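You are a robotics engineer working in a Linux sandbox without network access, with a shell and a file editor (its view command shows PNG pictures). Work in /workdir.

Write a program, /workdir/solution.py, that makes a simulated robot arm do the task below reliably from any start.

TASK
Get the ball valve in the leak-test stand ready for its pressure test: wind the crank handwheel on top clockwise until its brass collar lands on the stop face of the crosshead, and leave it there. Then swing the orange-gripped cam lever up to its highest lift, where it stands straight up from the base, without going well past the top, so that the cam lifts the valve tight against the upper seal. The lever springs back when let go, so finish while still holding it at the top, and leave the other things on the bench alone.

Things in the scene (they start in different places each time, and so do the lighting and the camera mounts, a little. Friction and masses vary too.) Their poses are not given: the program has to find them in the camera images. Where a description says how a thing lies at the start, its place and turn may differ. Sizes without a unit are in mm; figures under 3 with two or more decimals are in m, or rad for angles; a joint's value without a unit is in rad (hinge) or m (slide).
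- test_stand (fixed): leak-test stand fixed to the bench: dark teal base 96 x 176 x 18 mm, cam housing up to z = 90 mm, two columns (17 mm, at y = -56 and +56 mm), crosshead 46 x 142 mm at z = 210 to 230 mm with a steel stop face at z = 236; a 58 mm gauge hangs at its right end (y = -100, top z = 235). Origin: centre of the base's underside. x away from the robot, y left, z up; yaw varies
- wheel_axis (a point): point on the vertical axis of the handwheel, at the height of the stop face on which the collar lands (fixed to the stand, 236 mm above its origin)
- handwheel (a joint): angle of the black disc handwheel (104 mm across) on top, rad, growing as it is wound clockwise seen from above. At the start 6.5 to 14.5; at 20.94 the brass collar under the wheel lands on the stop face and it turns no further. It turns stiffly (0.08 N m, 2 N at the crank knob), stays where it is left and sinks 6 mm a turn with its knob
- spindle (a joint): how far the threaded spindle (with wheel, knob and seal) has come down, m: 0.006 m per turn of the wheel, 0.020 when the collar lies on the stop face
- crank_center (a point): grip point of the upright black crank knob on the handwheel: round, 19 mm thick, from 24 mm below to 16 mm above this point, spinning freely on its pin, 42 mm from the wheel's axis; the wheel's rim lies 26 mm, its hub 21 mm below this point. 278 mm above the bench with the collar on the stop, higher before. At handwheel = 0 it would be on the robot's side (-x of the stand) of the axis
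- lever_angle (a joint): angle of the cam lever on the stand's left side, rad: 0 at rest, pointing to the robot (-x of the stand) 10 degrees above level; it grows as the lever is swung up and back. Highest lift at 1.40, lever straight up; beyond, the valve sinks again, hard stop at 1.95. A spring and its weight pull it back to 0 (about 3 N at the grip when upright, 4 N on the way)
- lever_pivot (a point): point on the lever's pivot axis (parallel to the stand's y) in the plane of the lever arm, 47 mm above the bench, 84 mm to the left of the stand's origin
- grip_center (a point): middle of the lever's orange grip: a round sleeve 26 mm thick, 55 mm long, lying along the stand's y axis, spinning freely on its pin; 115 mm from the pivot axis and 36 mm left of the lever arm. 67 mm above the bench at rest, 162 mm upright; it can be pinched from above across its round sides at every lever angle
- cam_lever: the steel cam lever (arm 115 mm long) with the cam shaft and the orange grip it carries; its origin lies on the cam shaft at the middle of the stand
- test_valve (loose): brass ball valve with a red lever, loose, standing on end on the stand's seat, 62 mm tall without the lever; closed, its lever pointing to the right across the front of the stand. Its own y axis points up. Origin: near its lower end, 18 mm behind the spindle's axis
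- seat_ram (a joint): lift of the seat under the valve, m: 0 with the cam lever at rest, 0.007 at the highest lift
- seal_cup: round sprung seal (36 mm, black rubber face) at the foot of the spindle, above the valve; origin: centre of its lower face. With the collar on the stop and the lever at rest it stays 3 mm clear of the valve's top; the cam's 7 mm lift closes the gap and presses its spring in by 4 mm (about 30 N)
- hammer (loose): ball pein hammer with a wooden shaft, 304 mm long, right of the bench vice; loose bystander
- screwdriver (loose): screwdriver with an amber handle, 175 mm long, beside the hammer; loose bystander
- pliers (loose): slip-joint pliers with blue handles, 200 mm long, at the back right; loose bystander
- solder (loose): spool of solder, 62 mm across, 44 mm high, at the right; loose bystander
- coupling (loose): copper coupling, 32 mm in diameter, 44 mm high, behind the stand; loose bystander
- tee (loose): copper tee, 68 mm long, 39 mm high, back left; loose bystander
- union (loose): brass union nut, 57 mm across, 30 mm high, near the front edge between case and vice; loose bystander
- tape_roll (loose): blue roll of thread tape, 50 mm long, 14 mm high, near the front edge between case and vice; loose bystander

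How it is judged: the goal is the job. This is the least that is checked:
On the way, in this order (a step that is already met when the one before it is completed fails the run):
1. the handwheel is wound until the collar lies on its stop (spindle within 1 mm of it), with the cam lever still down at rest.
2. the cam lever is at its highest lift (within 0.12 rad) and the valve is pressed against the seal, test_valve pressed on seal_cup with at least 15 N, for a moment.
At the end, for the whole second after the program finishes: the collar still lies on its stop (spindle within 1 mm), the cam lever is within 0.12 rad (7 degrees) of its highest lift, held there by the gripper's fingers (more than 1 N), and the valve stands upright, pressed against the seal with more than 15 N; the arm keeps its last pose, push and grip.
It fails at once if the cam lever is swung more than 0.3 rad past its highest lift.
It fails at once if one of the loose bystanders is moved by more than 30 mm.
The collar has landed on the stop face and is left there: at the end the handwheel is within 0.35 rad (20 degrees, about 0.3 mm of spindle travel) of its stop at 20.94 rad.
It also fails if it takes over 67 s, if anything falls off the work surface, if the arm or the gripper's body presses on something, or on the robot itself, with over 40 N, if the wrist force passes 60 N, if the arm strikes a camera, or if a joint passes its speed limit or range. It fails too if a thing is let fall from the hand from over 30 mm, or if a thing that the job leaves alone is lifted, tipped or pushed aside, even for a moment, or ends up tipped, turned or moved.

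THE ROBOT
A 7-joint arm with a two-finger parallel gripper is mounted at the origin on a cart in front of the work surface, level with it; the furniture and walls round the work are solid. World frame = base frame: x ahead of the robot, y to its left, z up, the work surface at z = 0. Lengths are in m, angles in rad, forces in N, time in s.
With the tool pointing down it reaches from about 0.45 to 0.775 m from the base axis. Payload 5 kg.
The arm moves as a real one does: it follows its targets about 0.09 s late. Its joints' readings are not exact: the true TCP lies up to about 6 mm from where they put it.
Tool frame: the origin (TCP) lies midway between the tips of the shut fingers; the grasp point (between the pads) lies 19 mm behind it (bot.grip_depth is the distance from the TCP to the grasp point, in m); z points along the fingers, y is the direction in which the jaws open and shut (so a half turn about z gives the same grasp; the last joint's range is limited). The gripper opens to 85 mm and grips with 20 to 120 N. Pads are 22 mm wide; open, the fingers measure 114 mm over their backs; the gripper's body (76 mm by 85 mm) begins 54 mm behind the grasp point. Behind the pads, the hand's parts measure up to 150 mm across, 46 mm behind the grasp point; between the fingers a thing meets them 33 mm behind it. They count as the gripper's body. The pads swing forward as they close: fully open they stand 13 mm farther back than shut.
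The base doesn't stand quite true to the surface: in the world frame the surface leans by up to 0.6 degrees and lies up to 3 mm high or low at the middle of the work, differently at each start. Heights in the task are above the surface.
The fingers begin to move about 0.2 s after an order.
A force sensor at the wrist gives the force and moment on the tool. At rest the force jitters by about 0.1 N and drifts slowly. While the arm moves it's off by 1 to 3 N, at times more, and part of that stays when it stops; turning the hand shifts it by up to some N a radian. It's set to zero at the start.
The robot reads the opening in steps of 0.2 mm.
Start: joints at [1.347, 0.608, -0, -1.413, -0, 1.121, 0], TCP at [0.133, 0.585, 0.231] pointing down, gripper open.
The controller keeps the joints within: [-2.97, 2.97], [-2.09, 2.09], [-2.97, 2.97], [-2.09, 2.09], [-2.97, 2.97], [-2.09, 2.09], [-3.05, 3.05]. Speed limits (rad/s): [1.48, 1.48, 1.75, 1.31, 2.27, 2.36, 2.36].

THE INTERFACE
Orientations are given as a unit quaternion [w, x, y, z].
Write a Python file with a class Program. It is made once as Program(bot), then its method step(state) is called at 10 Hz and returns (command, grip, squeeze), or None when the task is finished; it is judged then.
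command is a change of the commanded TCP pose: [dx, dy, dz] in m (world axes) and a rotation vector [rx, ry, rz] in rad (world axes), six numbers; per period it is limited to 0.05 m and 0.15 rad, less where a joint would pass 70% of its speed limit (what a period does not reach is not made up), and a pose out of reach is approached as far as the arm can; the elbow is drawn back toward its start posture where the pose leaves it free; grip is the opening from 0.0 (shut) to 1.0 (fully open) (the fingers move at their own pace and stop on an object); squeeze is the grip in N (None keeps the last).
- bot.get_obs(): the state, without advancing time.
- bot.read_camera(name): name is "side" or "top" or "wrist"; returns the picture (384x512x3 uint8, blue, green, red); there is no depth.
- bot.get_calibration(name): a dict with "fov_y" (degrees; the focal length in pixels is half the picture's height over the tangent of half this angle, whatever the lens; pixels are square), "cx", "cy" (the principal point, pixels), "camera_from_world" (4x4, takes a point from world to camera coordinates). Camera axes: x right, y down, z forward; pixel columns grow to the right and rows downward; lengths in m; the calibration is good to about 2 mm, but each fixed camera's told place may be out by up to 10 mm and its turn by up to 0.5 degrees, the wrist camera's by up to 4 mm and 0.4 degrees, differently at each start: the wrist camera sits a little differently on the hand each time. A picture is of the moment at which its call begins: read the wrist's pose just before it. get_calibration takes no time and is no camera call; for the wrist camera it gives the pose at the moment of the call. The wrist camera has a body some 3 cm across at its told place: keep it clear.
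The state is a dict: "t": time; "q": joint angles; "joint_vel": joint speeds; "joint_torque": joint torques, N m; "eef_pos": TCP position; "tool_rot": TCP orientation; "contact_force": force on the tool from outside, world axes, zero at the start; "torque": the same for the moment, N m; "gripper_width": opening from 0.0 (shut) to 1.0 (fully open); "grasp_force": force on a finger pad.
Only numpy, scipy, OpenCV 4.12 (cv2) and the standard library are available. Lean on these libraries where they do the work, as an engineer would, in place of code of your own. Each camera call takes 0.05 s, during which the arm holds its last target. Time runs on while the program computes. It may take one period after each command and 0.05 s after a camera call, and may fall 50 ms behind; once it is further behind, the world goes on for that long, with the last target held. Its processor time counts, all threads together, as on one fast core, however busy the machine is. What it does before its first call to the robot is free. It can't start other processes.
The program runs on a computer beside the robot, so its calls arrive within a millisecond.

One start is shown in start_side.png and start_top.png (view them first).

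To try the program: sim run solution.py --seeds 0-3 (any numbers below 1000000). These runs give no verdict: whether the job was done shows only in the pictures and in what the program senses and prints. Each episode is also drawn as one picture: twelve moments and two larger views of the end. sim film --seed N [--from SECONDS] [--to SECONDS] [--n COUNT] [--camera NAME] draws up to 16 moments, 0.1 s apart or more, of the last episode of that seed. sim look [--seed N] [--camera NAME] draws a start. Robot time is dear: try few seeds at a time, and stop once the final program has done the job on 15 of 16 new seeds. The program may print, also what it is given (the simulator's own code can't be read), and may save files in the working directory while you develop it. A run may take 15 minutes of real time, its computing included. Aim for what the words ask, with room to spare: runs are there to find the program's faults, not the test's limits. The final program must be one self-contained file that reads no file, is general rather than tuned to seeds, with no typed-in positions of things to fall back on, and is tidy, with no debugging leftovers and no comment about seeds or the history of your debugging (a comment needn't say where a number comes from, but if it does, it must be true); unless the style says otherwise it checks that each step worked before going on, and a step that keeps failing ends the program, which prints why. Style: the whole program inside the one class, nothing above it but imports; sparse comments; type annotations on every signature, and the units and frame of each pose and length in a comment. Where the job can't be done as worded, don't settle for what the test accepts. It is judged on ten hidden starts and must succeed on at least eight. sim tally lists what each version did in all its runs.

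```bash
cd /workdir; ls -la; sim --help; nproc; python3 -c "import sys; print(sys.version)"
```

View /workdir/start_side.png

View /workdir/start_top.png

```text
total 604
drwxr-xr-x  3 agent agent   4096 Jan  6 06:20 .
drwxr-xr-x 23 root  root    4096 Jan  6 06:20 ..
drwxr-xr-x  2 agent agent   4096 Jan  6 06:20 pics
-rw-r--r--  1 agent agent 331689 Jan  1  1970 start_side.png
-rw-r--r--  1 agent agent 274255 Jan  1  1970 start_top.png
usage: sim [-h] {run,look,film,tally} ...

positional arguments:
  {run,look,film,tally}

options:
  -h, --help            show this help message and exit
4
3.13.15 (main, Aug  5 2026, 12:25:43) [GCC 15.3.0]
```

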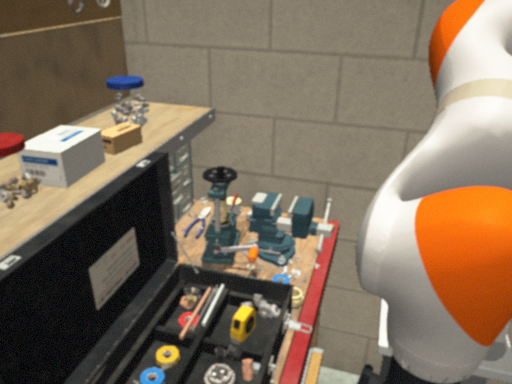

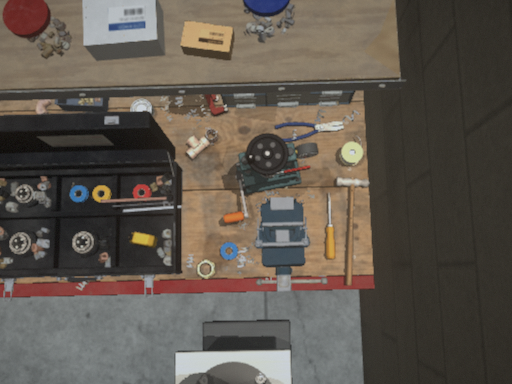

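```bash
cd /workdir; for c in run look film tally; do sim $c --help; done; ls pics; python3 -c "
import cv2
for n,(a,b,c,d) in {'side':(150,310,160,360),'top':(90,300,160,400)}.items():
    im=cv2.imread(f'start_{n}.png'); cv2.imwrite(f'z_{n}.png',cv2.resize(im[a:b,c:d],None,fx=5,fy=5,interpolation=cv2.INTER_CUBIC))
"; python3 -m pip list 2>/dev/null
```

View /workdir/z_side.png

View /workdir/z_top.png

```text
usage: sim run [-h] [--seeds SEEDS] [--film] program

positional arguments:
  program

options:
  -h, --help     show this help message and exit
  --seeds SEEDS
  --film
usage: sim look [-h] [--seed SEED] [--camera CAMERA]

options:
  -h, --help       show this help message and exit
  --seed SEED
  --camera CAMERA
usage: sim film [-h] [--seed SEED] [--from START] [--to STOP] [--n N]
                [--camera CAMERA]

options:
  -h, --help       show this help message and exit
  --seed SEED
  --from START
  --to STOP
  --n N
  --camera CAMERA
usage: sim tally [-h] [program]

positional arguments:
  program

options:
  -h, --help  show this help message and exit
```

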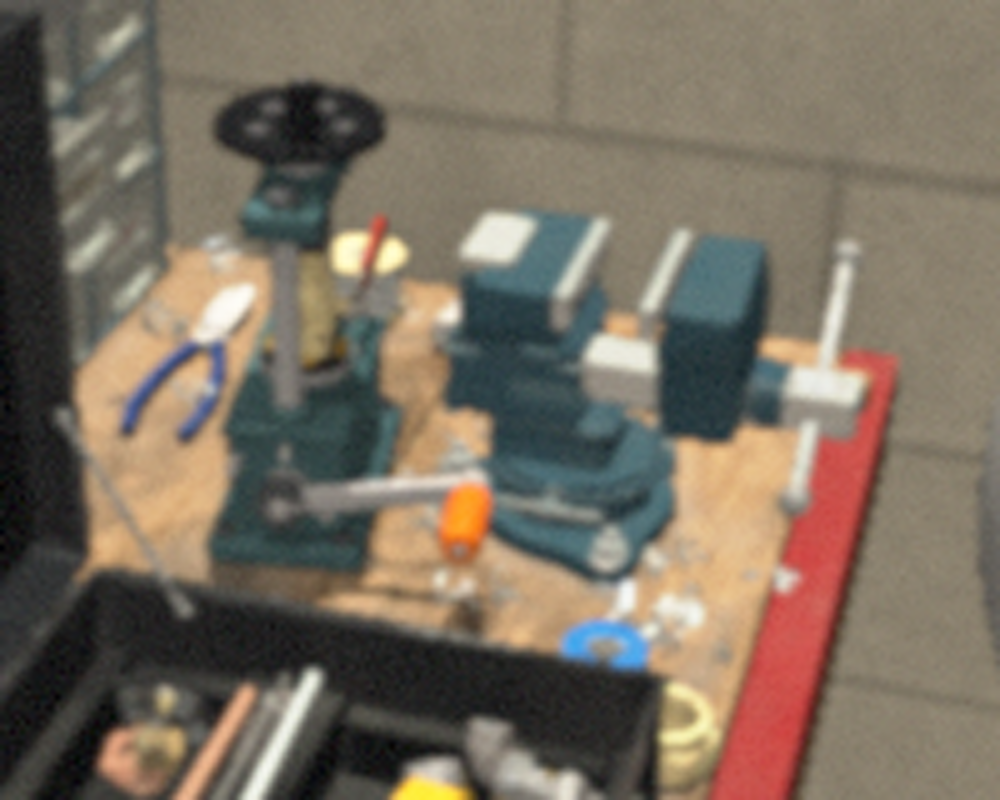

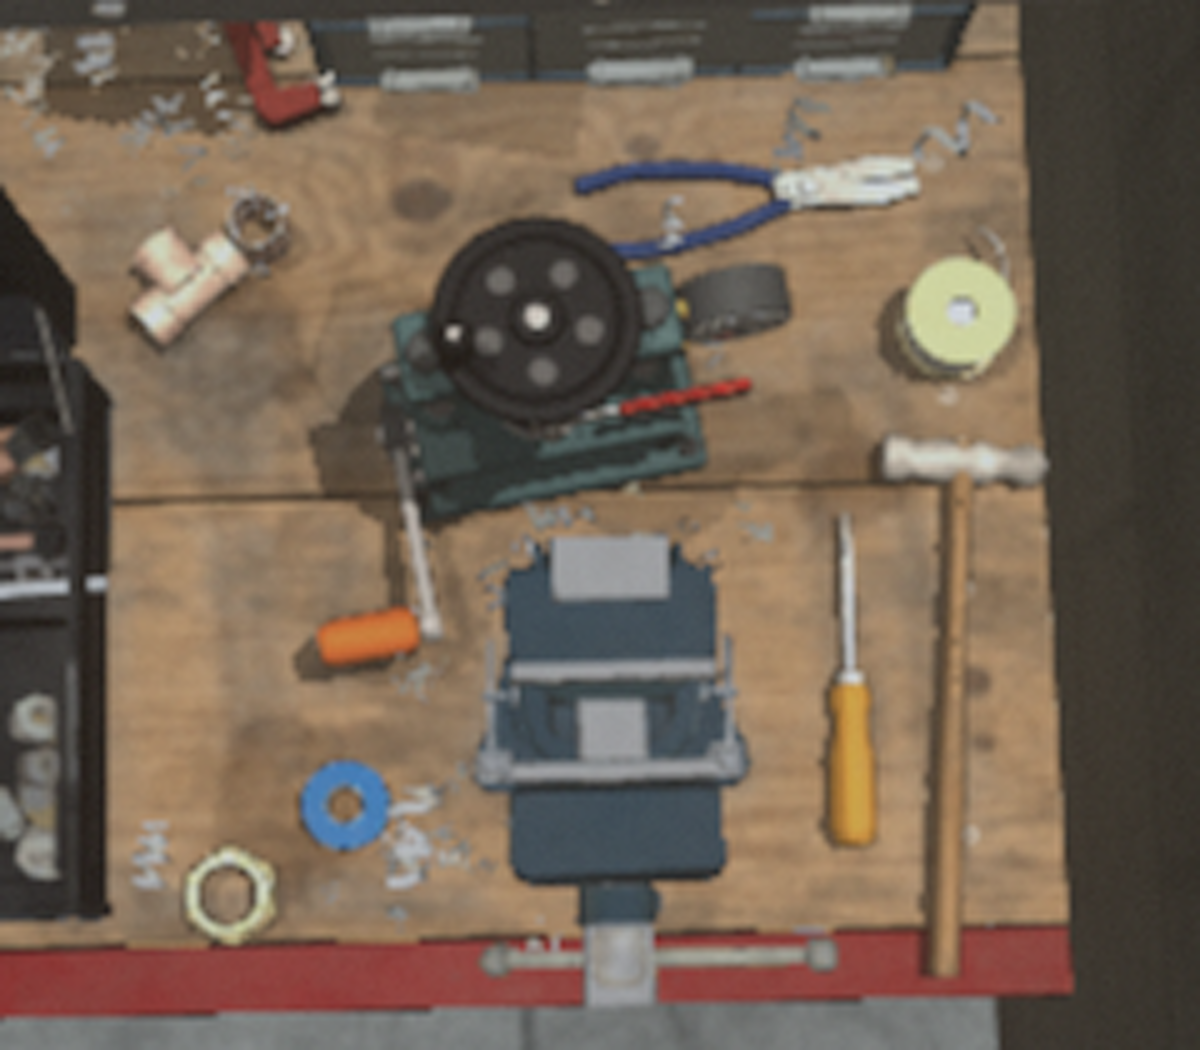

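```bash
cd /workdir; for s in 0 1 2 3 4 5; do sim look --seed $s --camera top; done; sim look --seed 0 --camera wrist; sim look --seed 0;  ls -la pics
```

```text
picture: /workdir/pics/look_1.png
picture: /workdir/pics/look_2.png
picture: /workdir/pics/look_3.png
picture: /workdir/pics/look_4.png
picture: /workdir/pics/look_5.png
picture: /workdir/pics/look_6.png
picture: /workdir/pics/look_7.png
picture: /workdir/pics/look_8.png
total 2280
drwxr-xr-x 2 agent agent   4096 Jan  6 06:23 .
drwxr-xr-x 3 agent agent   4096 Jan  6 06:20 ..
-rw-r--r-- 1 agent agent 272014 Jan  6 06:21 look_1.png
-rw-r--r-- 1 agent agent 274748 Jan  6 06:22 look_2.png
-rw-r--r-- 1 agent agent 276782 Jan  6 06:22 look_3.png
-rw-r--r-- 1 agent agent 275937 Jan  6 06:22 look_4.png
-rw-r--r-- 1 agent agent 280517 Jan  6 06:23 look_5.png
-rw-r--r-- 1 agent agent 282098 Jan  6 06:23 look_6.png
-rw-r--r-- 1 agent agent 320821 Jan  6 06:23 look_7.png
-rw-r--r-- 1 agent agent 326882 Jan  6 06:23 look_8.png
```

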